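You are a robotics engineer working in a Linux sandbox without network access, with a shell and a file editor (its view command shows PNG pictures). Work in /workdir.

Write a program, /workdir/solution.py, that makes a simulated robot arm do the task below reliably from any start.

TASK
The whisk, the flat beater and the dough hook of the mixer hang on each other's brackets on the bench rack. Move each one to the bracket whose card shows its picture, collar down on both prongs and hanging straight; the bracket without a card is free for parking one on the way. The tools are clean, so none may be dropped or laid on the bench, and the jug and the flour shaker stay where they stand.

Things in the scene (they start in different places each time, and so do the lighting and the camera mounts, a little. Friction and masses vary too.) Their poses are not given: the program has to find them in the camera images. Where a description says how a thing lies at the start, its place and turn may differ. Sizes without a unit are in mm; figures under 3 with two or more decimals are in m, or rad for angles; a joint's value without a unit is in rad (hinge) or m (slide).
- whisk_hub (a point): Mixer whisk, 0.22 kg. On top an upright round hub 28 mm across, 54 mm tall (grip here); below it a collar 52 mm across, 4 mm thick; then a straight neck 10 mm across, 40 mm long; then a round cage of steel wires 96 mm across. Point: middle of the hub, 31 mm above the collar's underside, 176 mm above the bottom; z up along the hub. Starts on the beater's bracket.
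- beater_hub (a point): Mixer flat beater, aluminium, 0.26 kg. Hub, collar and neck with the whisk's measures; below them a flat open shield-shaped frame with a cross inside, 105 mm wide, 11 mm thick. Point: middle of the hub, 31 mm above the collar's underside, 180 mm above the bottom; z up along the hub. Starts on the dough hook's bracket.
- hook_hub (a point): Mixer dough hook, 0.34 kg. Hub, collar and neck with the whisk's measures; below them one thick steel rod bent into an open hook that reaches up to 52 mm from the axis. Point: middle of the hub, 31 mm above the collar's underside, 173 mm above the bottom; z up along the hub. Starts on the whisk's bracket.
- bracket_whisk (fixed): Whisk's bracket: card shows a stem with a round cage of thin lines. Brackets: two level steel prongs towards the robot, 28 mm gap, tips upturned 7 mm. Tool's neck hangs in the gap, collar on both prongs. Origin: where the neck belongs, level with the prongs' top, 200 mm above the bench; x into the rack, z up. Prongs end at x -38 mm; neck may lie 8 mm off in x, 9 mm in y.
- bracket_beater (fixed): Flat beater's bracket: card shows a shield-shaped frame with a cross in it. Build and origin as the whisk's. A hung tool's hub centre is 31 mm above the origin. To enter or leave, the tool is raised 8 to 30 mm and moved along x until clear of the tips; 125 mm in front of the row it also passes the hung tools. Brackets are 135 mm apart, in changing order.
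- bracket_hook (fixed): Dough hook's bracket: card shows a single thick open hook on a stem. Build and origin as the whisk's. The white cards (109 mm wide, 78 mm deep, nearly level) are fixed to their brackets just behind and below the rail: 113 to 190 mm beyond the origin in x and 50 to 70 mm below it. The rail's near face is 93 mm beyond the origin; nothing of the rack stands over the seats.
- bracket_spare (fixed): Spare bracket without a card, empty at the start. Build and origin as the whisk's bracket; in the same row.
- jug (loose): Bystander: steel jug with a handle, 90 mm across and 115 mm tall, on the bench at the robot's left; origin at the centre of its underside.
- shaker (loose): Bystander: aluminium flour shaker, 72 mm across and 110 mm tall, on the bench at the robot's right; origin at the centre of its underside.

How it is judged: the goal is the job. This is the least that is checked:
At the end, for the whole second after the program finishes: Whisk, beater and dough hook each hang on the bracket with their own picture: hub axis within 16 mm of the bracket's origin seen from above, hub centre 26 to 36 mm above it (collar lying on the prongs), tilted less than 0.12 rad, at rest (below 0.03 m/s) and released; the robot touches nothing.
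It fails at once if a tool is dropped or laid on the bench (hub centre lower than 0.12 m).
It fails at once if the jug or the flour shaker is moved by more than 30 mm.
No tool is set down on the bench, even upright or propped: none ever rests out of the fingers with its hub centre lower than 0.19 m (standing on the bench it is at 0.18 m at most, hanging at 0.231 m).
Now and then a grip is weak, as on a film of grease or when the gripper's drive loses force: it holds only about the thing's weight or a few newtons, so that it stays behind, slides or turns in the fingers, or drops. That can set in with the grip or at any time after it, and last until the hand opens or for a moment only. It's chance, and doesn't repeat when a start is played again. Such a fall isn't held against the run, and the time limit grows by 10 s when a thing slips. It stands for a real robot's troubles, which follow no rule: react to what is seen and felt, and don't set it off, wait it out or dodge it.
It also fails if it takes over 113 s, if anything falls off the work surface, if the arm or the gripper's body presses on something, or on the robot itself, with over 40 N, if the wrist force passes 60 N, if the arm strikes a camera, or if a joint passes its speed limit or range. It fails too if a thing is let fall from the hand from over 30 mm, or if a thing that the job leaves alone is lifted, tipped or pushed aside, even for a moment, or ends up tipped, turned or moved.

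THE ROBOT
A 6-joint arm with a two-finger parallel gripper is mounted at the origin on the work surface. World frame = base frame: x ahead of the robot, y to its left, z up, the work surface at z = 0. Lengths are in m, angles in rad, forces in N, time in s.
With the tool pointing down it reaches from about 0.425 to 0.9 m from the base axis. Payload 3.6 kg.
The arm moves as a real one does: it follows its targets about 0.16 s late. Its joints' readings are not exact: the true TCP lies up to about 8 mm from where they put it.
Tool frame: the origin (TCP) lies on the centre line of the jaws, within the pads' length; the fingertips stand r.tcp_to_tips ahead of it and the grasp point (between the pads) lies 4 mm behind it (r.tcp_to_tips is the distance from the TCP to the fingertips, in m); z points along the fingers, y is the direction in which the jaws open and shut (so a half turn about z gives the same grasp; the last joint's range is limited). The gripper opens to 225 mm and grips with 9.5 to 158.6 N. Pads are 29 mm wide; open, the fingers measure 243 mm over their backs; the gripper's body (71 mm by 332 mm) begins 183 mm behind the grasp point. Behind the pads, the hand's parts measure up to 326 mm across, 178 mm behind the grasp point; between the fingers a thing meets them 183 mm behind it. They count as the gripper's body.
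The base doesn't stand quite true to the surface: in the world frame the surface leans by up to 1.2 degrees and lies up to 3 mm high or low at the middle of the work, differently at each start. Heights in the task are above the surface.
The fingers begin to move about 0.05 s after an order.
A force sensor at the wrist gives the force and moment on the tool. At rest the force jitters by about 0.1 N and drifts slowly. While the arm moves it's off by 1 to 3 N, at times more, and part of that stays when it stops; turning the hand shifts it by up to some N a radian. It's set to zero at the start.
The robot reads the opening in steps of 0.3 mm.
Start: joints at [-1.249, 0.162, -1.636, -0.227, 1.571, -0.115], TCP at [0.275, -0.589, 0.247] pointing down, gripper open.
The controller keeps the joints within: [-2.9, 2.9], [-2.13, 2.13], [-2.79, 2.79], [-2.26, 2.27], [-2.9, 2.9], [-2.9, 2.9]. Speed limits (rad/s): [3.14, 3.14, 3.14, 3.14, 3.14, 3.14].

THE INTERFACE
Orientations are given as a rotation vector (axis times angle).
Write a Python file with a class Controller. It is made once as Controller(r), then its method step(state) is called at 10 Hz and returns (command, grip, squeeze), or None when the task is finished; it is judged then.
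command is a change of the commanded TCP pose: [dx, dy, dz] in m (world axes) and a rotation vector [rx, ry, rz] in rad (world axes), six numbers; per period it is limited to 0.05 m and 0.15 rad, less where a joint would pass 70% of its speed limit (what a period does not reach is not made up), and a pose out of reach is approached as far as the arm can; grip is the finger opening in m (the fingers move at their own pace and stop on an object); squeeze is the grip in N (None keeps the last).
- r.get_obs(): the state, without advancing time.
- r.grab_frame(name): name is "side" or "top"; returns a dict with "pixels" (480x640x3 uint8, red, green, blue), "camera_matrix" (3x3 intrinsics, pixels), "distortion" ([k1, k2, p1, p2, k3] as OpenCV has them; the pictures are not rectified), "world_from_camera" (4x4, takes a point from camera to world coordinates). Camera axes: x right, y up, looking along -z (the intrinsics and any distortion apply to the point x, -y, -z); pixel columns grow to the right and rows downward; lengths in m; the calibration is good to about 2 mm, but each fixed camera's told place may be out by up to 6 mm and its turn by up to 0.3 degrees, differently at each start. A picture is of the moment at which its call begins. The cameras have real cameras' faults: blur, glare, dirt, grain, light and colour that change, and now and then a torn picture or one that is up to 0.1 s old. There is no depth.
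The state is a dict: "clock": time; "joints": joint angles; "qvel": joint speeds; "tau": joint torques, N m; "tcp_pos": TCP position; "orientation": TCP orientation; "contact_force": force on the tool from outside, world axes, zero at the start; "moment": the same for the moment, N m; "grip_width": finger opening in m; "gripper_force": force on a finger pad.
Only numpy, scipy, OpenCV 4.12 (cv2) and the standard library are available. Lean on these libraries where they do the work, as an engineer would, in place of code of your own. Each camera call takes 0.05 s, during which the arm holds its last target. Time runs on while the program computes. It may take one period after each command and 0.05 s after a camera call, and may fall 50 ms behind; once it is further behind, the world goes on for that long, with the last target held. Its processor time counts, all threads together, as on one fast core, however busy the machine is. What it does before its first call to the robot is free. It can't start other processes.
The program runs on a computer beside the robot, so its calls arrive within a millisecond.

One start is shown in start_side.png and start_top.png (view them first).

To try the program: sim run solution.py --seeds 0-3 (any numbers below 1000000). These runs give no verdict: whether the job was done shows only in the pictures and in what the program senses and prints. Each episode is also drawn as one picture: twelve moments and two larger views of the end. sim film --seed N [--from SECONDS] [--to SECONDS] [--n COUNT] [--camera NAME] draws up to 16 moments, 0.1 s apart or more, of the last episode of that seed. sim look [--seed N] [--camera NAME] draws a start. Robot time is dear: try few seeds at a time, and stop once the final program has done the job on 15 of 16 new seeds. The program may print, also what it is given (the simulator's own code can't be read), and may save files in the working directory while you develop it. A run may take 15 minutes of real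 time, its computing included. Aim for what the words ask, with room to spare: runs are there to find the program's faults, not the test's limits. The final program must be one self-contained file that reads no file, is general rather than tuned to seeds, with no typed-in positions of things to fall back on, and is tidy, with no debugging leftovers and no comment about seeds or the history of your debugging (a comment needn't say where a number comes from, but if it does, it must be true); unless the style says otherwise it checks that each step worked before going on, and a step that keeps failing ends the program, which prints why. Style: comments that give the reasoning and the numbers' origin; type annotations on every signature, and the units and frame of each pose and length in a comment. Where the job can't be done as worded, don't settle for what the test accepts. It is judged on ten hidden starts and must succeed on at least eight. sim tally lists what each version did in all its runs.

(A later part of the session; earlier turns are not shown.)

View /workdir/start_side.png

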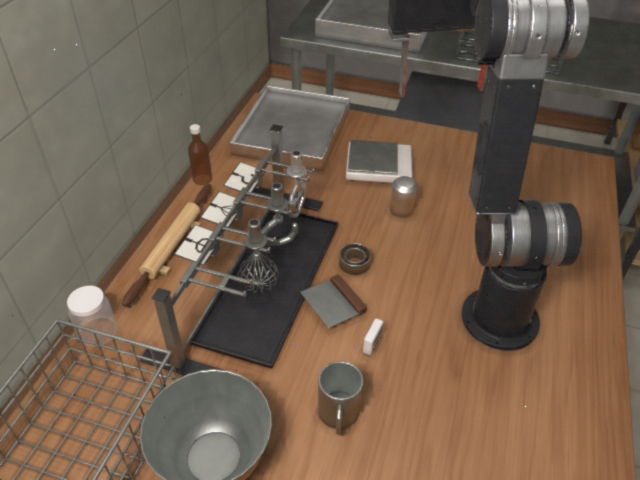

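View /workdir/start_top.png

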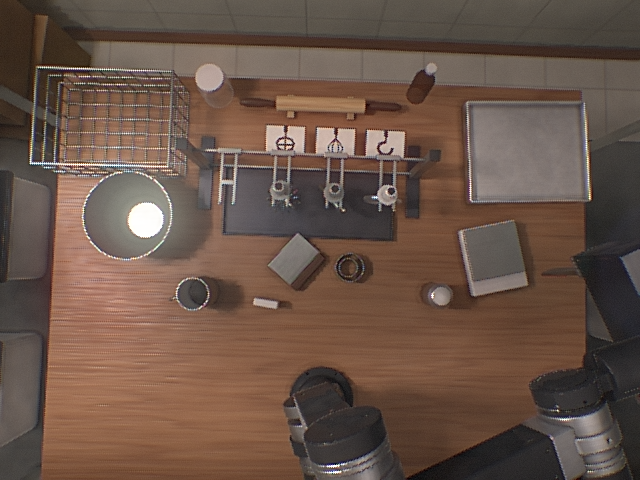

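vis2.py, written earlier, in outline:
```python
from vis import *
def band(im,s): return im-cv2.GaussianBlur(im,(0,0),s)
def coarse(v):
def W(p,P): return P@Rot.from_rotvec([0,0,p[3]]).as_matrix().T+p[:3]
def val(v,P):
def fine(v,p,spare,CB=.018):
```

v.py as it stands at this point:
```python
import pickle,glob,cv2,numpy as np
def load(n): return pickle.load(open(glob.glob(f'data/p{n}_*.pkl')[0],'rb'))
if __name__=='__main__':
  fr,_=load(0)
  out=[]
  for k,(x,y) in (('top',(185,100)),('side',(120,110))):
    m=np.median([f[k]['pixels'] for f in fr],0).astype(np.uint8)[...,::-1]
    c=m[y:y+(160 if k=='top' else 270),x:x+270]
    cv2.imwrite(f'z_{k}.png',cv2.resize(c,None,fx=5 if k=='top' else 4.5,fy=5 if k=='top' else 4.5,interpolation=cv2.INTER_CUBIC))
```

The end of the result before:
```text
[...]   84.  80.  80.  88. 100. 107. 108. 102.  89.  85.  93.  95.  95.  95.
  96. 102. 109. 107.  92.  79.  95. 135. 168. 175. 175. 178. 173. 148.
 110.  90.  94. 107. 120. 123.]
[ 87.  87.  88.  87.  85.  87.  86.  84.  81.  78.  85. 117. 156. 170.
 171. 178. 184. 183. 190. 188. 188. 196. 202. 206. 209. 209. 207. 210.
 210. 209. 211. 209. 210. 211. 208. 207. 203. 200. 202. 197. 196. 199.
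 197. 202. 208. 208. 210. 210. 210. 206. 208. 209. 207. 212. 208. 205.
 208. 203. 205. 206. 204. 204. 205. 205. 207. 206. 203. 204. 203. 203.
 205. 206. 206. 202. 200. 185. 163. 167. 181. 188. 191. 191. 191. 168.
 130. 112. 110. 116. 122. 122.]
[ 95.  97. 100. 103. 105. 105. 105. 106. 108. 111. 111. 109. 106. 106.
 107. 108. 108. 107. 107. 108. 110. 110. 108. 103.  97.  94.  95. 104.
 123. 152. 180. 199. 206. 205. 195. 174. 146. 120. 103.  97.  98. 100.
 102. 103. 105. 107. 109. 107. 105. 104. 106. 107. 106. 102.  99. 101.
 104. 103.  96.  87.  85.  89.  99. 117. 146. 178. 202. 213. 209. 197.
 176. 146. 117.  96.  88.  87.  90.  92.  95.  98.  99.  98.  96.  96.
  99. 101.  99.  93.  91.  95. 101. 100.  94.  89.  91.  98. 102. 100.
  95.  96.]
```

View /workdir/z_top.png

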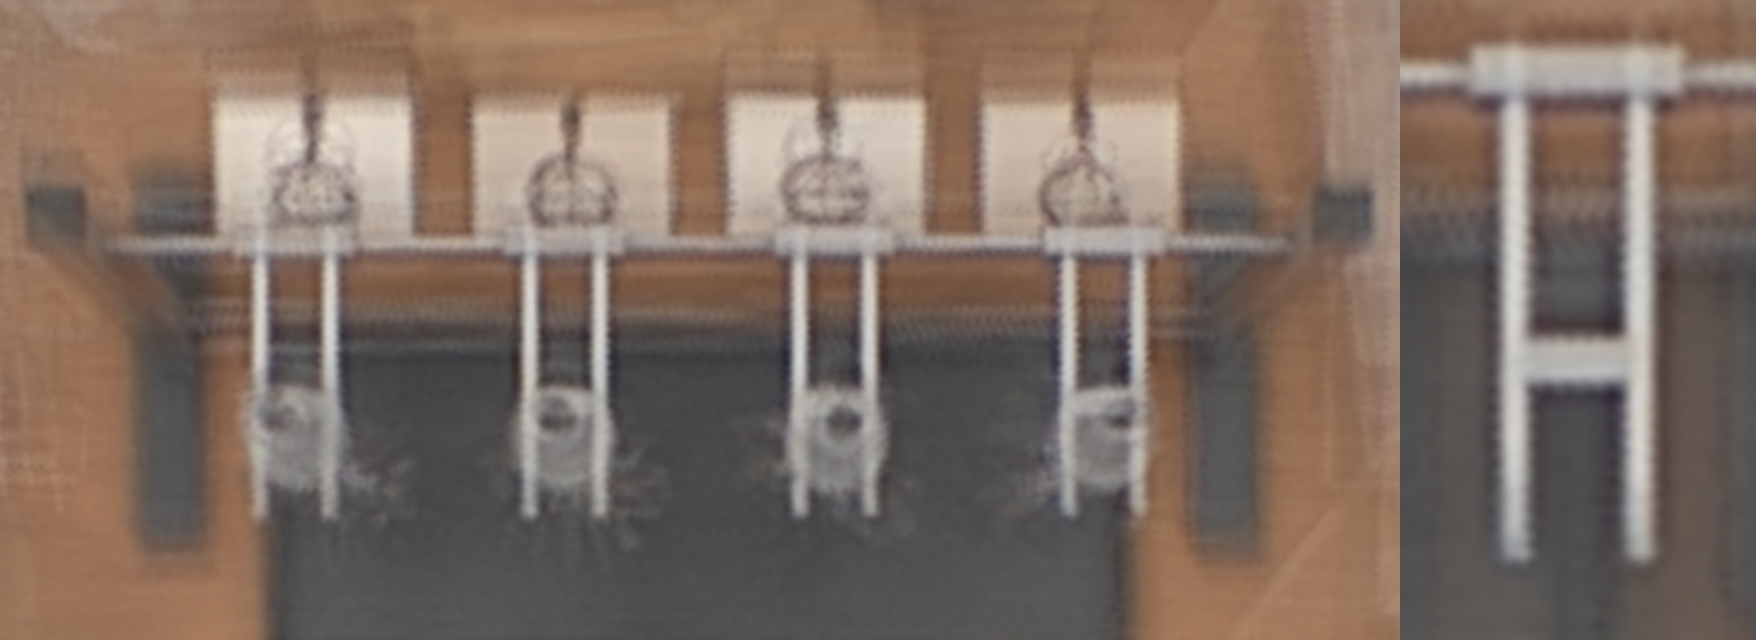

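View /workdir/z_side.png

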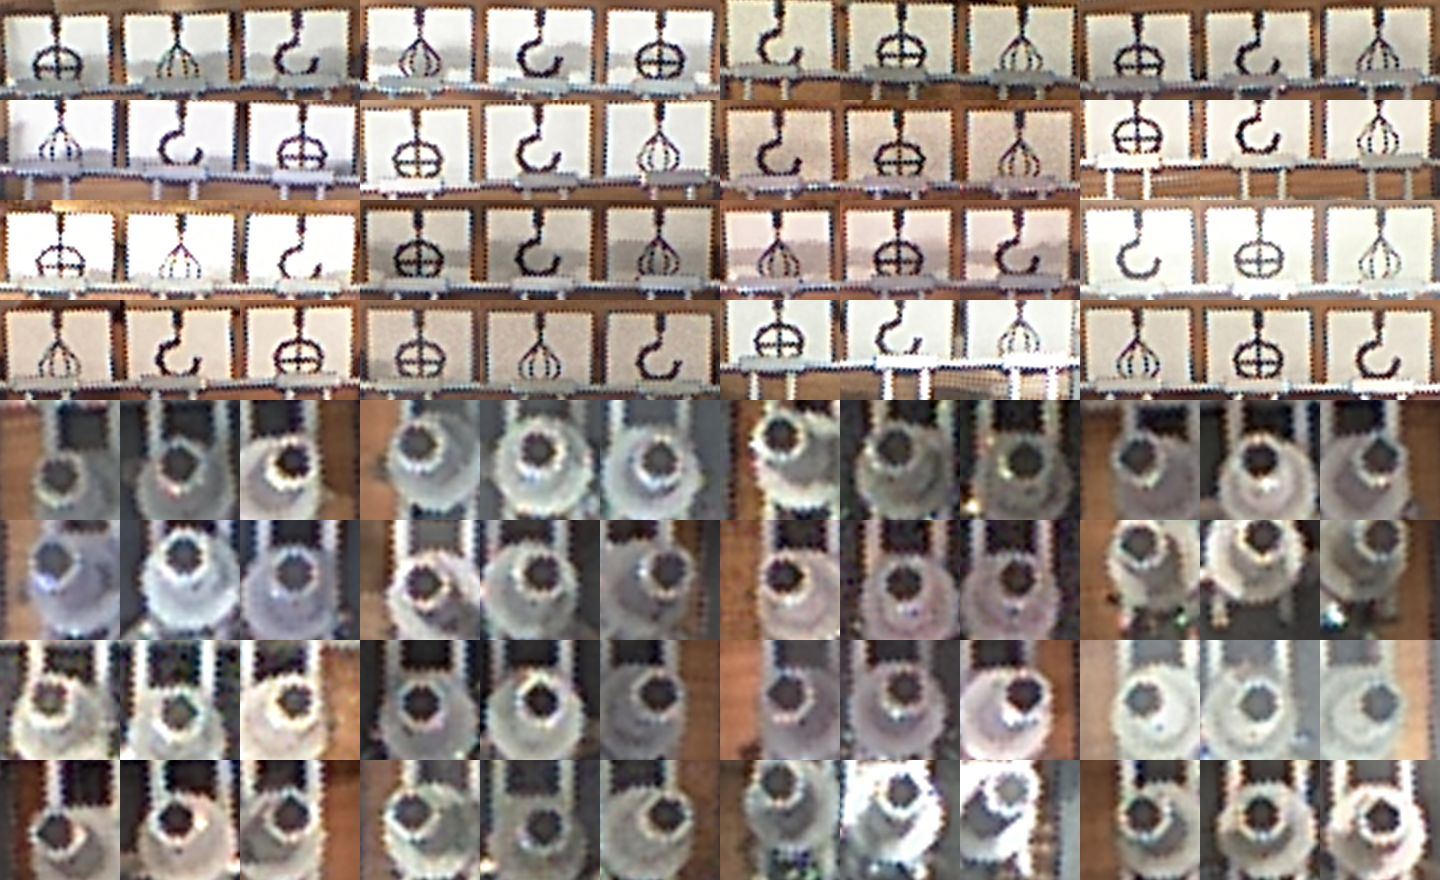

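```bash
cd /workdir; cat > vis3.py <<'E'
from vis2 import *
def model(spare):
    rid=[];edg=[]
    for k,y in enumerate(SLOT_Y):
        for x in np.arange(-.03 if k==spare else .05,.088,.003):
            for s in(-1,1): rid.append([x,y+s*.017,-.003,0,.008])
        if k!=spare:
            for d in np.arange(.012,.05,.003):
                for s in(-1,1): edg.append([.19,y+s*d,-.05,.003,0])
        for d in np.linspace(-.008,.008,8): edg.append([.093,y+d,0,-.003,0])
    for d in np.linspace(-.008,.008,16): rid.append([.019,SLOT_Y[spare]+d,-.003,.009,0])
    for d in np.arange(.032,.075,.003):
        for s in(-1,1): rid.append([.099,SLOT_Y[spare]+s*d,-.003,.009,0])
    o=[]
    for a in (np.array(rid),np.array(edg)):
        n=np.c_[a[:,3:],0*a[:,0]]; o.append(np.stack([a[:,:3],a[:,:3]+n,a[:,:3]-n]))
    return o
def fine(v,p,spare):
    Q,E=model(spare)
    sc=np.array([.001,.001,.003,.004]); x=np.zeros(4)
    for sg,k in((2,2.5),(0.7,1)):
      v.log=np.log(cv2.GaussianBlur(v.rgb[...,1:].mean(2),(0,0),sg)+10)
      def f(d):
        a=val(v,W(p+d*sc,Q)); e=val(v,W(p+d*sc,E)); return -(np.tanh(2*(a[0]-(a[1]+a[2])/2)).sum()+np.tanh(e[2]-e[1]).sum())/(Q.shape[1]+E.shape[1])+.0005*(d[2]**2)
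      r=optimize.minimize(f,x,method='Nelder-Mead',options=dict(initial_simplex=x+np.vstack([np.zeros(4),k*np.eye(4)]),xatol=.05,fatol=1e-4)); x=r.x
    return p+r.x*sc,-r.fun
def socket(v,c,rng=.02):
    st=.001; G=grid(-rng-.016,rng+.0161,-rng-.016,rng+.0161,0,st); im=np.log(v.sample(G+c).clip(0)+10)
    g=grid(-.016,.0161,-.016,.0161,0,st); r=np.hypot(g[...,0],g[...,1])
    t=cv2.GaussianBlur((r>.009).astype(np.float32),(0,0),1.5); 
    m=cv2.matchTemplate(im,t,cv2.TM_CCOEFF_NORMED,mask=(r<.0145).astype(np.float32)); _,s,_,(j,i)=cv2.minMaxLoc(m)
    return G[i+16,j+16]+c,s
if __name__=='__main__':
  acc=[];sp=[];cards=[];hub=[];res=[]
  for n in range(16):
    fr,_=load(n); v=View([f['top'] for f in fr]); t0=time.time(); sc,o,a=coarse(v); p=np.r_[o,a]
    cw=[np.percentile(v.sample(W(p,grid(.15,.185,y-.05,y+.05,-.06,.002)),v.rgb[...,2].copy()),40) for y in SLOT_Y]; s=int(np.argmin(cw))
    p2,q=fine(v,p,s); print(n,round(sc,2),p2.round(4),(p2-p).round(4),round(q,2),round(time.time()-t0,2),end=' '); p=p2;res.append((p,s))
    vs=View([f['side'] for f in fr])
    for k,y in enumerate(SLOT_Y):
      if k!=s:
        c=W(p,np.array([0,y,.058])); h,q=socket(v,c,.014); h2,q2=socket(vs,h,.025); print(((h-c)[:2]*1e3).round(),round(q,2),((h2-h)[:2]*1e3).round(),round(q2,2),end=' | ')
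    print()
    acc.append(v.sample(W(p,grid(-.1,.22,-.35,.35,0,.0005)),v.rgb))
    sp.append(v.sample(W(p,grid(-.06,.12,SLOT_Y[s]-.05,SLOT_Y[s]+.05,-.003,.0005)),v.rgb)[::-1,::-1,::-1])
    cs=[]
    for k,y in enumerate(SLOT_Y):
      if k!=s:
        G=grid(.1,.2,y-.06,y+.06,0,.001); G[...,2]=-.07+(G[...,0]-.113)*.02/.077; cs.append(v.sample(W(p,G),v.rgb)[::-1,::-1,::-1])
    cards.append(np.hstack([c[:,:120] for c in cs]))
  import pickle; pickle.dump((res,cards),open('res.pkl','wb'))
  u=lambda a:np.clip(a,0,255).astype(np.uint8)
  cv2.imwrite('z_top.png',u(np.hstack([np.mean(acc,0)[::-1,::-1,::-1],cv2.resize(np.mean(sp,0),(356,640))])))
  a=np.vstack([np.hstack(cards[i:i+4]) for i in range(0,16,4)])
  lab='bwh whb hbw bhw whb bhw hbw bhw bwh bhw wbh hbw whb bwh bhw wbh'.split()
  m=[cv2.resize(np.mean([c[:,120*l.index(t):120*l.index(t)+120] for c,l in zip(cards,lab)],0),None,fx=4,fy=4,interpolation=cv2.INTER_CUBIC) for t in 'wbh']
  cv2.imwrite('z_side.png',u(np.vstack([a,np.hstack(m)])))
  m=np.mean(sp,0)[::-1,::-1,1]; print(m[::4,100].round()); print(m[::4,66].round()); print(m[::4,10].round())
E
python3 vis3.py
```

View /workdir/z_top.png

View /workdir/z_side.png

```text
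0 0.64 [ 0.609  -0.0437  0.1994 -0.1201] [-0.0015 -0.0012 -0.0006  0.0049] 0.72 0.4 [-1.  2.] 0.9 [-5.  1.] 0.75 | [3. 1.] 0.93 [-4.  3.] 0.77 | [0. 3.] 0.89 [-4.  9.] 0.89 | 
1 0.62 [0.5183 0.0206 0.1942 0.1172] [-0.0012 -0.0003 -0.0058 -0.0078] 0.74 0.66 [9. 2.] 0.92 [11. 15.] 0.67 | [6. 1.] 0.96 [12. 22.] 0.74 | [1. 0.] 0.94 [  4. -12.] 0.84 | 
2 0.69 [ 0.6049  0.0068  0.2015 -0.0983] [-0.0037  0.0005  0.0015  0.0017] 0.8 0.51 [ 5. -2.] 0.89 [2. 0.] 0.61 | [1. 1.] 0.93 [  8. -25.] 0.64 | [-3. -4.] 0.93 [3. 4.] 0.7 | 
3 0.68 [ 0.6597 -0.0288  0.1916 -0.0981] [ 0.0003  0.0002 -0.0084  0.0019] 0.73 0.51 [8. 2.] 0.9 [ 3. -5.] 0.87 | [3. 1.] 0.92 [ 4. -6.] 0.89 | [-1.  0.] 0.89 [ 7. -6.] 0.91 | 
4 0.67 [ 0.6097  0.0136  0.1949 -0.0542] [-0.0027  0.0012 -0.0051 -0.0042] 0.73 0.54 [-1.  1.] 0.9 [ 5. -8.] 0.82 | [ 4. -4.] 0.93 [ 6. -6.] 0.78 | [-1.  1.] 0.92 [ 7. -2.] 0.64 | 
5 0.63 [ 0.5646 -0.0664  0.1992  0.0664] [-0.0021  0.0014 -0.0008 -0.0086] 0.74 0.52 [-1. -1.] 0.91 [ -1. -24.] 0.63 | [ 0. -1.] 0.96 [ 4. -1.] 0.77 | [-1. -4.] 0.88 [ 3. -3.] 0.92 | 
6 0.64 [ 0.5779 -0.0115  0.1982 -0.0186] [-0.003  -0.0009 -0.0018  0.0064] 0.79 0.53 [ 5. -2.] 0.93 [ 5. -3.] 0.81 | [ 1. -2.] 0.96 [ 4. -3.] 0.84 | [2. 2.] 0.95 [ 4. -5.] 0.85 | 
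7 0.58 [ 0.5201 -0.0383  0.1982 -0.0695] [ 0.0125  0.0012 -0.0018 -0.0195] 0.74 0.38 [-4.  1.] 0.9 [ 6. -4.] 0.87 | [-1. -2.] 0.95 [6. 1.] 0.63 | [ 0. -1.] 0.85 [5. 2.] 0.84 | 
8 0.63 [0.6452 0.0546 0.1952 0.06  ] [ 0.0003  0.0021 -0.0048 -0.015 ] 0.68 0.71 [4. 4.] 0.89 [-8. 12.] 0.72 | [ 0. -1.] 0.94 [ 3. -5.] 0.71 | [7. 2.] 0.92 [-6. 14.] 0.87 | 
9 0.63 [0.5475 0.0276 0.1989 0.0617] [-0.003   0.0003 -0.0011 -0.0133] 0.85 1.37 [-1. -1.] 0.95 [ 0. -6.] 0.75 | [ 0. -1.] 0.93 [ 0. -8.] 0.72 | [3. 0.] 0.94 [ 1. -8.] 0.91 | 
10 0.61 [ 0.5728 -0.0383  0.1928 -0.0905] [ 0.0021  0.0005 -0.0072 -0.0155] 0.67 0.54 [ 4. -3.] 0.94 [ 8. -3.] 0.83 | [ 6. -3.] 0.9 [  9. -22.] 0.78 | [ 2. -3.] 0.89 [ 9. -2.] 0.85 | 
11 0.62 [ 0.5007 -0.0421  0.1967 -0.1149] [-0.0035  0.0014 -0.0033 -0.0149] 0.62 0.57 [ 1. -2.] 0.96 [16. -1.] 0.86 | [-1.  1.] 0.97 [17. -5.] 0.83 | [-1.  0.] 0.97 [18. -6.] 0.87 | 
12 0.64 [ 0.6078  0.0406  0.1993 -0.0755] [-0.0019  0.0011 -0.0007 -0.0005] 0.83 0.52 [-3.  3.] 0.88 [ 6. -5.] 0.78 | [2. 2.] 0.93 [ 8. -8.] 0.76 | [3. 4.] 0.91 [ 10. -13.] 0.91 | 
13 0.66 [ 0.5837  0.0059  0.1978 -0.0637] [-0.0013  0.0011 -0.0022 -0.0137] 0.7 0.49 [4. 3.] 0.92 [-9. -7.] 0.73 | [-1. -4.] 0.96 [ -1. -25.] 0.73 | [ 6. -6.] 0.93 [-8. -5.] 0.89 | 
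14 0.59 [ 0.6344 -0.0184  0.201   0.089 ] [ 0.0092  0.0022  0.001  -0.011 ] 0.74 0.51 [1. 2.] 0.88 [ 7. -4.] 0.58 | [-4. -2.] 0.9 [-11.  17.] 0.58 | [-3.  4.] 0.78 [ 5. -9.] 0.9 | 
15 0.59 [ 0.5532 -0.043   0.1963 -0.1044] [-0.0023 -0.0004 -0.0037 -0.0044] 0.77 0.6 [ 5. -2.] 0.9 [-22. -14.] 0.59 | [ 5. -1.] 0.95 [-3. -1.] 0.62 | [ 3. -2.] 0.91 [ -5. -22.] 0.56 | 
[ 83.  80.  79.  81.  83.  81.  80.  79.  79.  79.  79.  79.  79.  79.
  79.  79.  80.  79.  78.  78.  79.  78.  78.  78.  77.  77.  79.  81.
  80.  78.  79.  78.  77.  75.  65.  59.  91. 160. 203. 201. 195. 197.
 190. 139.  80.  62.  68.  74.  73.  74.  73.  67.  64.  64.  66.  77.
  89.  95.  90.  84.  91. 110. 124. 120. 109.  96.  91.  92.  95.  97.
 102. 105. 106. 106.  96.  68.  59. 103. 163. 191. 191. 189. 191. 186.
 155. 114.  94. 100. 106. 108.]
[ 87.  86.  86.  86.  84.  84.  86.  85.  83.  78.  74.  96. 148. 189.
 190. 197. 203. 209. 215. 218. 215. 213. 212. 213. 214. 213. 211. 213.
 215. 213. 215. 214. 214. 215. 212. 211. 206. 199. 198. 198. 193. 192.
 197. 197. 203. 211. 208. 211. 211. 209. 210. 211. 211. 213. 212. 209.
 208. 207. 205. 205. 205. 204. 205. 205. 206. 207. 204. 202. 201. 201.
 199. 200. 202. 202. 201. 196. 175. 150. 162. 184. 189. 190. 192. 189.
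 159. 114.  95.  99. 105. 109.]
[ 89.  87.  87.  84.  83.  84.  84.  84.  86.  86.  86.  86.  86.  88.
  88.  87.  87.  86.  85.  83.  85.  83.  85.  87.  85.  86.  85.  84.
  87.  86.  87.  86.  87.  88.  88.  86.  85.  86.  84.  83.  84.  82.
  83.  84.  81.  82.  80.  78.  77.  75.  75.  72.  66.  63.  63.  77.
  96. 102.  93.  78.  80.  98. 115. 114. 104.  95.  93.  96.  96. 100.
 107. 109. 109. 109. 108. 110. 101.  78.  88. 152. 194. 182. 140. 104.
  97. 102. 102. 106. 108. 106.]
```

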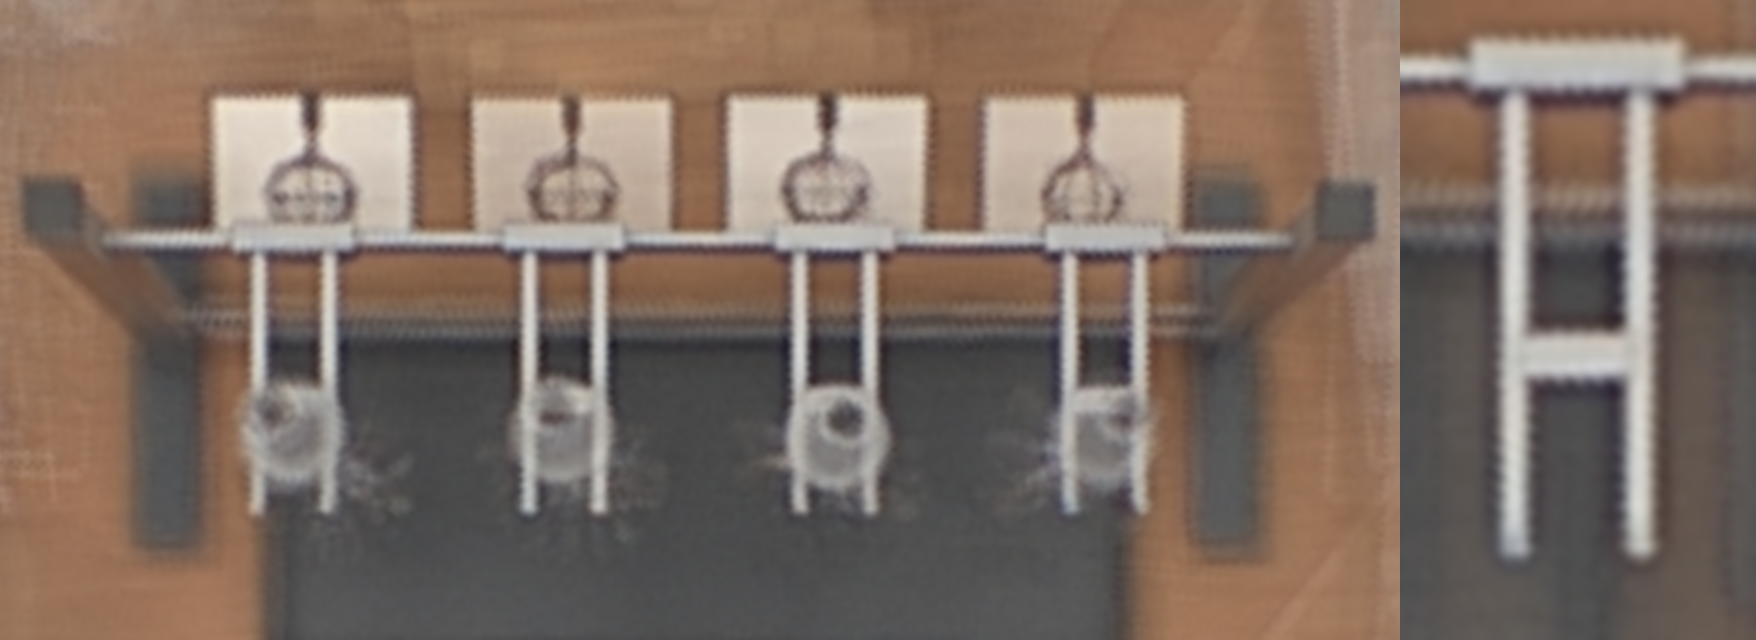

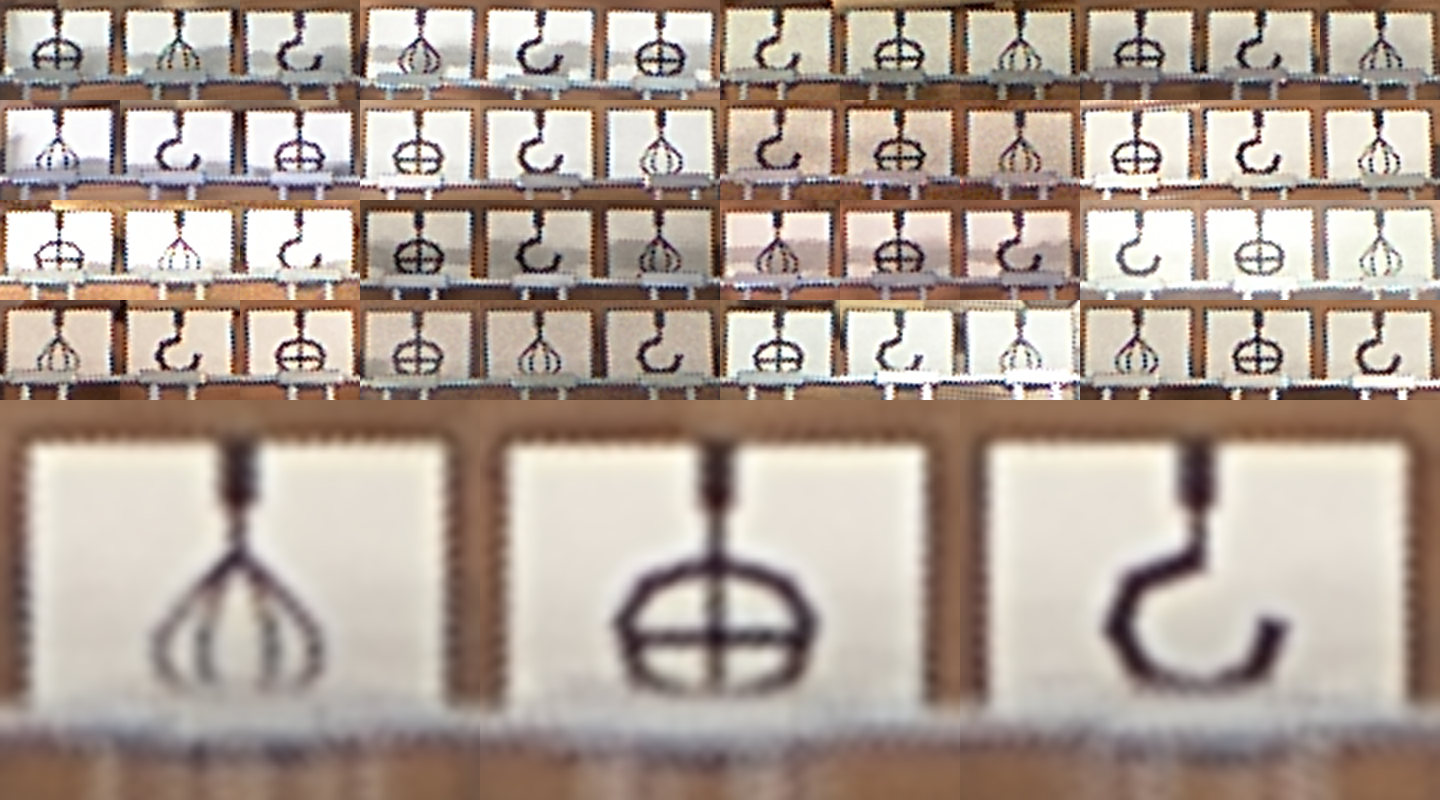

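```bash
cd /workdir; cat > part_vision.py <<'E'
from __future__ import annotations

import itertools
from dataclasses import dataclass
from typing import Any, Callable, Generator, Optional

import cv2
import numpy as np
from scipy import ndimage, optimize
from scipy.spatial.transform import Rotation

Array = np.ndarray

# ---- The rack and the tools (m, rack frame). From the task's description: ----
SLOT_Y = 0.135 * np.array([1.5, 0.5, -0.5, -1.5])  # bracket origins, left to right
PRONG_HEIGHT = 0.200  # above the bench
PRONG_TIP_X = -0.038
PLATE_X = 0.093  # near face of the plates that hold the brackets on the rail
CARD_X = (0.113, 0.190)  # near and far edge
CARD_Z = (-0.070, -0.050)  # near and far edge
CARD_HALF_WIDTH = 0.0545
HUB_WIDTH = 0.028
HUB_TOP = 0.058  # above the collar's underside
COLLAR_TOP = 0.004  # above the collar's underside
# The tool that hangs under each card at the start.
STARTS_UNDER = {"beater": "whisk", "hook": "beater", "whisk": "hook"}
# Measured in rectified top pictures:
PRONG_Y = 0.017  # a prong's centre line from its bracket's
CROSSBAR_X = 0.0195  # middle of the bar between the prongs
RAIL_X = 0.100  # middle of the rail
SOCKET_RADIUS = 0.009  # dark hole in the top of a hub
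# The cards' drawings traced from the same pictures: (line width, points), in mm, a point
# being (to the right of the card's middle, down from its far edge). Stems are left out
# because all three have the same.
DRAWINGS = {
    "whisk": [(2, [(0, 28), (s * 15, 43), (s * 20, 52), (s * 18, 59)]) for s in (-1, 1)]
    + [(2, [(0, 28), (s * 7, 42), (s * 9, 52), (s * 8, 59)]) for s in (-1, 1)],
    "beater": [(4, [(0, 30), (s * 15, 34), (s * 24, 45), (s * 19, 58)]) for s in (-1, 1)]
    + [(3, [(0, 28), (0, 60)]), (3, [(-22, 49), (22, 49)])],
    "hook": [(5, [(0, 28), (-16, 35), (-21, 47), (-14, 58), (0, 62), (14, 58), (20, 46)])],
}


class Failure(Exception):
    """A step that could not be made to work; the text says why."""


def grid(x0: float, x1: float, y0: float, y1: float, step: float) -> Array:
    """Points (m) of a rectangle in the plane z = 0; rows run along x, columns along y."""
    x, y = np.meshgrid(np.arange(x0, x1 + step / 2, step), np.arange(y0, y1 + step / 2, step),
                       indexing="ij")
    return np.dstack([x, y, np.zeros_like(x)])


def to_world(pose: Array, points: Array) -> Array:
    """Rack-frame points (m) in the world frame; pose is (x, y, z in m, yaw in rad)."""
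    return np.asarray(points) @ Rotation.from_rotvec([0, 0, pose[3]]).as_matrix().T + pose[:3]


def detail(image: Array, sigma: float) -> Array:
    """The image without its shading broader than sigma (pixels)."""
    return image - cv2.GaussianBlur(image, (0, 0), sigma)


class View:
    """One camera's picture of a still scene, looked up by world-frame points."""

    def __init__(self, frames: list[dict[str, Array]]) -> None:
        self.matrix = frames[0]["camera_matrix"]
        self.distortion = frames[0]["distortion"]
        self.world_from_camera = frames[0]["world_from_camera"]
        # Steel and white cards stand out from the orange bench in green and blue. The
        # median of several frames removes grain and a torn picture.
        grey = [f["pixels"][..., 1:].mean(axis=2, dtype=np.float32) for f in frames]
        self.grey = cv2.GaussianBlur(np.median(grey, axis=0), (0, 0), 0.6)
        self.log = np.log(self.grey + 10)  # contrasts independent of the light's strength

    def pixels(self, points: Array) -> Array:
        """(column, row) of world-frame points (m). Written out because cv2.projectPoints
        also builds a Jacobian, which is too slow for whole grids."""
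        c = (points - self.world_from_camera[:3, 3]) @ self.world_from_camera[:3, :3]
        x, y = -c[..., 0] / c[..., 2], c[..., 1] / c[..., 2]
        k1, k2, p1, p2, k3 = self.distortion
        rr = x * x + y * y
        radial = 1 + rr * (k1 + rr * (k2 + rr * k3))
        u = x * radial + 2 * p1 * x * y + p2 * (rr + 2 * x * x)
        v = y * radial + 2 * p2 * x * y + p1 * (rr + 2 * y * y)
        return np.stack([u, v], axis=-1) * self.matrix.diagonal()[:2] + self.matrix[:2, 2]

    def rectify(self, image: Array, points: Array) -> Array:
        """The image's values on a grid of world-frame points (m)."""
        return cv2.remap(image, self.pixels(points).astype(np.float32), None, cv2.INTER_CUBIC,
                         borderMode=cv2.BORDER_REPLICATE)


def search_rack(view: View) -> Array:
    """Rough rack pose (world frame; x, y, z in m, yaw in rad), searched over the arm's reach.

    The prongs fix y. The cards fix x: the rail alone is mistaken for the bar below it.
    """
    step = 0.003
    model = grid(-0.05, 0.215, -0.28, 0.28, step)
    x = model[..., 0]
    off_slot = np.abs(model[..., 1, None] - SLOT_Y).min(axis=-1)
    prongs = np.exp(-0.5 * ((off_slot - PRONG_Y) / 0.004) ** 2) * (x > PRONG_TIP_X) * (x < PLATE_X)
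    cards = (off_slot < CARD_HALF_WIDTH) & (x > CARD_X[0] + 0.012) & (x < CARD_X[1])
    prongs, cards = detail(prongs.astype(np.float32), 2), detail(cards.astype(np.float32), 6)
    area = grid(0.33, 1.0, -0.48, 0.48, step) + [0, 0, PRONG_HEIGHT]
    found = []
    for yaw in np.arange(-0.3, 0.301, 0.025):
        turn = np.array([0, 0, 0, yaw])
        points = to_world(turn, area)
        lines = np.tanh(5 * detail(view.rectify(view.log, points), 2))
        patches = detail(view.rectify(view.grey, points + [0, 0, np.mean(CARD_Z)]), 6)
        score = (cv2.matchTemplate(lines, prongs, cv2.TM_CCOEFF_NORMED)
                 + cv2.matchTemplate(patches, cards, cv2.TM_CCOEFF_NORMED))
        _, best, _, (col, row) = cv2.minMaxLoc(score)
        found.append((best, np.append(points[row, col] - to_world(turn, model[0, 0]), yaw)))
    return max(found, key=lambda f: f[0])[1]


def card_points(slot: int, near: float, far: float, half_width: float) -> Array:
    """A 1 mm grid on a card's plane (m, rack frame), upright as the drawing is meant."""
    points = grid(near, far, SLOT_Y[slot] - half_width, SLOT_Y[slot] + half_width, 0.001)
    points[..., 2] = np.interp(points[..., 0], CARD_X, CARD_Z)
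    return points[::-1, ::-1]


def find_spare(view: View, pose: Array) -> int:
    """The slot without a white card behind it; pose is the rack's (world frame)."""
    patches = [to_world(pose, card_points(k, 0.150, 0.180, 0.05)) for k in range(4)]
    return int(np.argmin([np.median(view.rectify(view.grey, p)) for p in patches]))


def fit_rack(view: View, pose: Array, spare: int) -> tuple[Array, float]:
    """Refined rack pose (world frame) and the mean contrast (0..1) of the model's lines."""
    # Rows are a point (x, y, z) and a step (dx, dy) across the line there; m, rack frame.
    bars, edges = [], []  # bars: darker on both sides; edges: darker where the step leads
    for slot, y in enumerate(SLOT_Y):
        for side in (-1, 1):
            for x in np.arange(-0.03 if slot == spare else 0.05, 0.088, 0.003):
                bars.append([x, y + side * PRONG_Y, -0.003, 0, 0.008])
            if slot == spare:
                bars += [[RAIL_X, y + side * d, -0.003, 0.009, 0]
                         for d in np.arange(0.032, 0.075, 0.003)]
            else:
                edges += [[CARD_X[1], y + side * d, CARD_Z[1], 0.003, 0]
                          for d in np.arange(0.012, 0.05, 0.003)]
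        edges += [[PLATE_X, y + d, 0, -0.003, 0] for d in np.linspace(-0.008, 0.008, 8)]
    bars += [[CROSSBAR_X, SLOT_Y[spare] + d, -0.003, 0.009, 0]
             for d in np.linspace(-0.008, 0.008, 16)]
    rows = np.array(bars + edges)
    across = np.pad(rows[:, 3:], ((0, 0), (0, 1)))
    probes = rows[:, :3] + np.array([0, 1, -1])[:, None, None] * across
    is_bar = np.arange(len(rows)) < len(bars)
    unit = np.array([0.001, 0.001, 0.003, 0.004])  # each moves the picture by about 1 mm

    def cost(change: Array, image: Array) -> float:
        uv = view.pixels(to_world(pose + change * unit, probes))
        on, ahead, behind = ndimage.map_coordinates(image, [uv[..., 1], uv[..., 0]], order=1)
        contrast = np.tanh(np.where(is_bar, 2 * on - ahead - behind, behind - ahead))
        return 0.002 * change[2] ** 2 - contrast.mean()  # height shows only weakly from above

    change = np.zeros(4)
    for blur, spread in ((2.0, 2.5), (0.4, 1.0)):  # blurred first, for a wider catch
        simplex = change + spread * np.eye(5, 4)
        result = optimize.minimize(cost, change, (cv2.GaussianBlur(view.log, (0, 0), blur),),
                                   method="Nelder-Mead",
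                                   options={"initial_simplex": simplex, "xatol": 0.05})
        change = result.x
    return pose + change * unit, -result.fun


def read_cards(view: View, pose: Array, slots: list[int]) -> tuple[dict[int, str], float]:
    """Each slot's card, and how far that reading's score leads the next best."""
    score = {}
    for name, strokes in DRAWINGS.items():
        drawing = np.full((70, 70), 255, np.uint8)
        for width, points in strokes:
            cv2.polylines(drawing, [np.array(points) + (35, 0)], False, 0, width - 1)
        # Only down to 56 mm: the rail can hide the rest.
        drawing = cv2.GaussianBlur(drawing.astype(np.float32), (0, 0), 1.5)[22:56]
        for slot in slots:
            card = view.rectify(view.log, to_world(pose, card_points(slot, 0.130, 0.172, 0.04)))
            score[slot, name] = cv2.matchTemplate(card, drawing, cv2.TM_CCOEFF_NORMED).max()
    readings = sorted(((sum(score[pair] for pair in zip(slots, names)), names)
                       for names in itertools.permutations(DRAWINGS)), reverse=True)
    return dict(zip(slots, readings[0][1])), readings[0][0] - readings[1][0]


def find_hub(view: View, pose: Array, slot: int) -> tuple[Array, float]:
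    """A hub's offset (x, y in m, rack frame) from its bracket's origin and the match's score
    (-1..1). It looks for the dark socket in the hub's bright top."""
    reach, half = 0.018, 0.016
    radius = np.linalg.norm(grid(-half, half, -half, half, 0.001), axis=-1)
    socket = cv2.GaussianBlur((radius > SOCKET_RADIUS).astype(np.float32), (0, 0), 1.5)
    points = grid(-reach - half, reach + half, -reach - half, reach + half, 0.001)
    top = view.rectify(view.log, to_world(pose, points + [0, SLOT_Y[slot], HUB_TOP]))
    score = cv2.matchTemplate(top, socket, cv2.TM_CCOEFF_NORMED,
                              mask=(radius < HUB_WIDTH / 2 + 0.0005).astype(np.float32))
    _, best, _, (col, row) = cv2.minMaxLoc(np.nan_to_num(score, posinf=0, neginf=0))
    return np.array([row, col]) * 0.001 - reach, best
E
cat > tv.py <<'E'
from part_vision import *
from v import load
import time
for n in range(16):
    fr,_=load(n); t=time.time(); v=View([f['top'] for f in fr]); p=search_rack(v); s=find_spare(v,p); p,q=fit_rack(v,p,s)
    c,m=read_cards(v,p,[k for k in range(4) if k!=s])
    print(n,p.round(4),round(q,2),''.join(c.get(k,'-')[0] for k in range(4)),round(m,2),[((h*1e3).round().tolist(),round(z,2)) for h,z in (find_hub(v,p,k) for k in range(4))],round(time.time()-t,2))
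E
python3 tv.py
cat > exp1_body.py <<'E'

import pickle,os,time
class Controller:
    def __init__(s,r):
        s.r=r; s.g=s.run(); s.log=[]; s.tag=''; s.w=0.09; s.sq=10; s.pics=[]
    def step(s,st):
        s.st=st
        if not s.log: s.cmd=st['tcp_pos'].copy(); s.R=Rotation.from_rotvec(st['orientation'])
        s.log.append(dict(st,cmd=s.cmd.copy(),tag=s.tag))
        try: c=next(s.g)
        except StopIteration:
            pickle.dump((s.log,s.p,s.spare,s.pics),open('/workdir/data/e_%d.pkl'%round(s.p[0]*1000),'wb')); print(s.p); return None
        return c,s.w,s.sq
    def go(s,P,yaw=0,v=.25,wait=4):
        P=to_world(s.p,P); R=Rotation.from_rotvec([0,0,s.p[3]+yaw])*Rotation.from_rotvec([np.pi,0,0])
        d=P-s.cmd; dr=(R*s.R.inv()).as_rotvec(); n=int(max(np.linalg.norm(d)/v,np.linalg.norm(dr)/.8)*10+3)
        u=np.diff((1-np.cos(np.linspace(0,np.pi,n+1)))/2)
        for a in u:
            s.cmd=s.cmd+d*a; yield np.r_[d*a,dr*a]
        s.R=R
        yield from s.wait(wait)
    def wait(s,n):
        for i in range(n): yield np.zeros(6)
    def pic(s): s.pics.append((s.tag,s.st,s.r.grab_frame('top'),s.r.grab_frame('side')))
    def touch(s):
        f0=s.st['contact_force'][2]
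        for i in range(40):
            if s.st['contact_force'][2]-f0>3: break
            s.cmd=s.cmd+[0,0,-.0008]; yield np.array([0,0,-.0008,0,0,0])
        yield from s.wait(6)
    def run(s):
        v=View([s.r.grab_frame('top') for i in range(3)]); p=search_rack(v); k=s.spare=find_spare(v,p); s.p,q=fit_rack(v,p,k); y=SLOT_Y[k]
        s.tag='go'
        for i in range(8): s.cmd=s.cmd+[0,0,.015]; yield np.array([0,0,.015,0,0,0])
        yield from s.go([0,y,.12]); s.pic()
        yield from s.go([0,y,-.008],v=.1); s.pic()
        s.tag='pinch'; yield from s.wait(1); s.w=0; yield from s.wait(15); s.w=.09; yield from s.wait(6)
        s.tag='go'; yield from s.go([0.03,y,.03],v=.1); s.w=.025; yield from s.wait(8)
        s.tag='touch'; yield from s.touch()
        s.tag='go'; yield from s.go([0.03,y,.1],v=.1); s.w=.045
        for yy in (.135,-.135):
            yield from s.go([.1,yy,.1],yaw=np.pi/2,wait=0); yield from s.go([.1,yy,-.008],yaw=np.pi/2,v=.1); s.pic()
            s.tag='pinch'; yield from s.wait(1); s.w=0; yield from s.wait(12); s.w=.045; yield from s.wait(5)
            s.tag='go'; yield from s.go([.1,yy,.1],yaw=np.pi/2,v=.1,wait=0)
        s.tag='reach'
        yield from s.go([-.12,0,.1]); yield from s.go([-.12,0,.04]); s.pic();yield from s.go([-.15,0,.04],v=.05); s.pic()
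E
cat part_vision.py exp1_body.py > exp1.py; sim run exp1.py --seeds 1
```

```text
0 [ 0.6084 -0.0435  0.2    -0.121 ] 0.75 bw-h 0.82 [([-1.0, 2.0], 0.9), ([3.0, 2.0], 0.93), ([-8.0, 8.0], 0.56), ([0.0, 3.0], 0.89)] 0.63
1 [0.5175 0.0207 0.1962 0.116 ] 0.74 whb- 0.81 [([10.0, 0.0], 0.92), ([7.0, 0.0], 0.95), ([2.0, 0.0], 0.94), ([-3.0, 7.0], 0.57)] 0.56
2 [ 0.6049  0.0069  0.2009 -0.0998] 0.81 hbw- 0.77 [([5.0, -1.0], 0.89), ([1.0, 1.0], 0.93), ([-2.0, -4.0], 0.93), ([-10.0, 13.0], 0.5)] 0.59
3 [ 0.658  -0.0286  0.1954 -0.099 ] 0.74 bh-w 0.87 [([8.0, 2.0], 0.9), ([4.0, 1.0], 0.92), ([-10.0, 9.0], 0.55), ([0.0, 1.0], 0.88)] 0.61
4 [ 0.6088  0.0136  0.1967 -0.0557] 0.74 whb- 0.79 [([-1.0, 1.0], 0.9), ([4.0, -4.0], 0.92), ([-1.0, 1.0], 0.92), ([-9.0, 13.0], 0.55)] 0.57
5 [ 0.5642 -0.0664  0.1996  0.0671] 0.76 b-hw 0.82 [([0.0, -1.0], 0.91), ([-7.0, 5.0], 0.51), ([0.0, -1.0], 0.96), ([-1.0, -4.0], 0.89)] 0.56
6 [ 0.5775 -0.0114  0.1989 -0.02  ] 0.8 hbw- 0.77 [([5.0, -2.0], 0.93), ([1.0, -2.0], 0.96), ([3.0, 2.0], 0.95), ([-7.0, 9.0], 0.55)] 0.56
7 [ 0.5195 -0.0383  0.199  -0.0684] 0.75 b-hw 0.89 [([-4.0, 0.0], 0.9), ([-5.0, -9.0], 0.55), ([0.0, -2.0], 0.95), ([0.0, -1.0], 0.84)] 0.55
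8 [0.6442 0.0543 0.1973 0.0622] 0.69 -bwh 0.86 [([-10.0, -15.0], 0.66), ([5.0, 4.0], 0.89), ([0.0, 0.0], 0.94), ([7.0, 2.0], 0.92)] 0.62
9 [0.5471 0.0275 0.1996 0.0635] 0.86 -bhw 0.74 [([-5.0, -7.0], 0.52), ([-1.0, -1.0], 0.94), ([0.0, -1.0], 0.93), ([3.0, 0.0], 0.94)] 0.68
10 [ 0.5714 -0.0383  0.1964 -0.0901] 0.69 w-bh 0.76 [([5.0, -3.0], 0.94), ([-6.0, 1.0], 0.54), ([7.0, -3.0], 0.9), ([3.0, -2.0], 0.89)] 0.5
11 [ 0.5    -0.042   0.1983 -0.1141] 0.64 h-bw 0.88 [([2.0, -2.0], 0.95), ([-3.0, 3.0], 0.55), ([-1.0, 1.0], 0.97), ([-1.0, 1.0], 0.97)] 0.52
12 [ 0.6073  0.0407  0.1998 -0.0761] 0.85 wh-b 0.86 [([-3.0, 3.0], 0.88), ([3.0, 2.0], 0.93), ([-10.0, 7.0], 0.56), ([3.0, 4.0], 0.91)] 0.58
13 [ 0.583   0.0059  0.199  -0.0633] 0.72 b-wh 0.82 [([4.0, 3.0], 0.91), ([-5.0, -9.0], 0.55), ([0.0, -4.0], 0.96), ([7.0, -5.0], 0.94)] 0.74
14 [ 0.6341 -0.0185  0.2008  0.09  ] 0.76 b-hw 0.79 [([2.0, 2.0], 0.88), ([-9.0, 6.0], 0.52), ([-4.0, -1.0], 0.89), ([-3.0, 4.0], 0.79)] 0.59
15 [ 0.5526 -0.0428  0.1979 -0.1056] 0.78 wbh- 0.82 [([5.0, -2.0], 0.9), ([5.0, 0.0], 0.95), ([4.0, -1.0], 0.91), ([-4.0, 7.0], 0.59)] 0.59
seed 1: ran (34.65 s, 0.2 s of it while the program computed)
  peaks (forces smoothed over 0.04 s; joint_speed as a share of its limit): {'wrist_N': 35.67, 'joint_speed': 0.38}
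  printed:
    [0.51748898 0.02071329 0.19619478 0.11593579]
seed 1 drawn, picture: /workdir/pics/film_17_1.png
1 run
```

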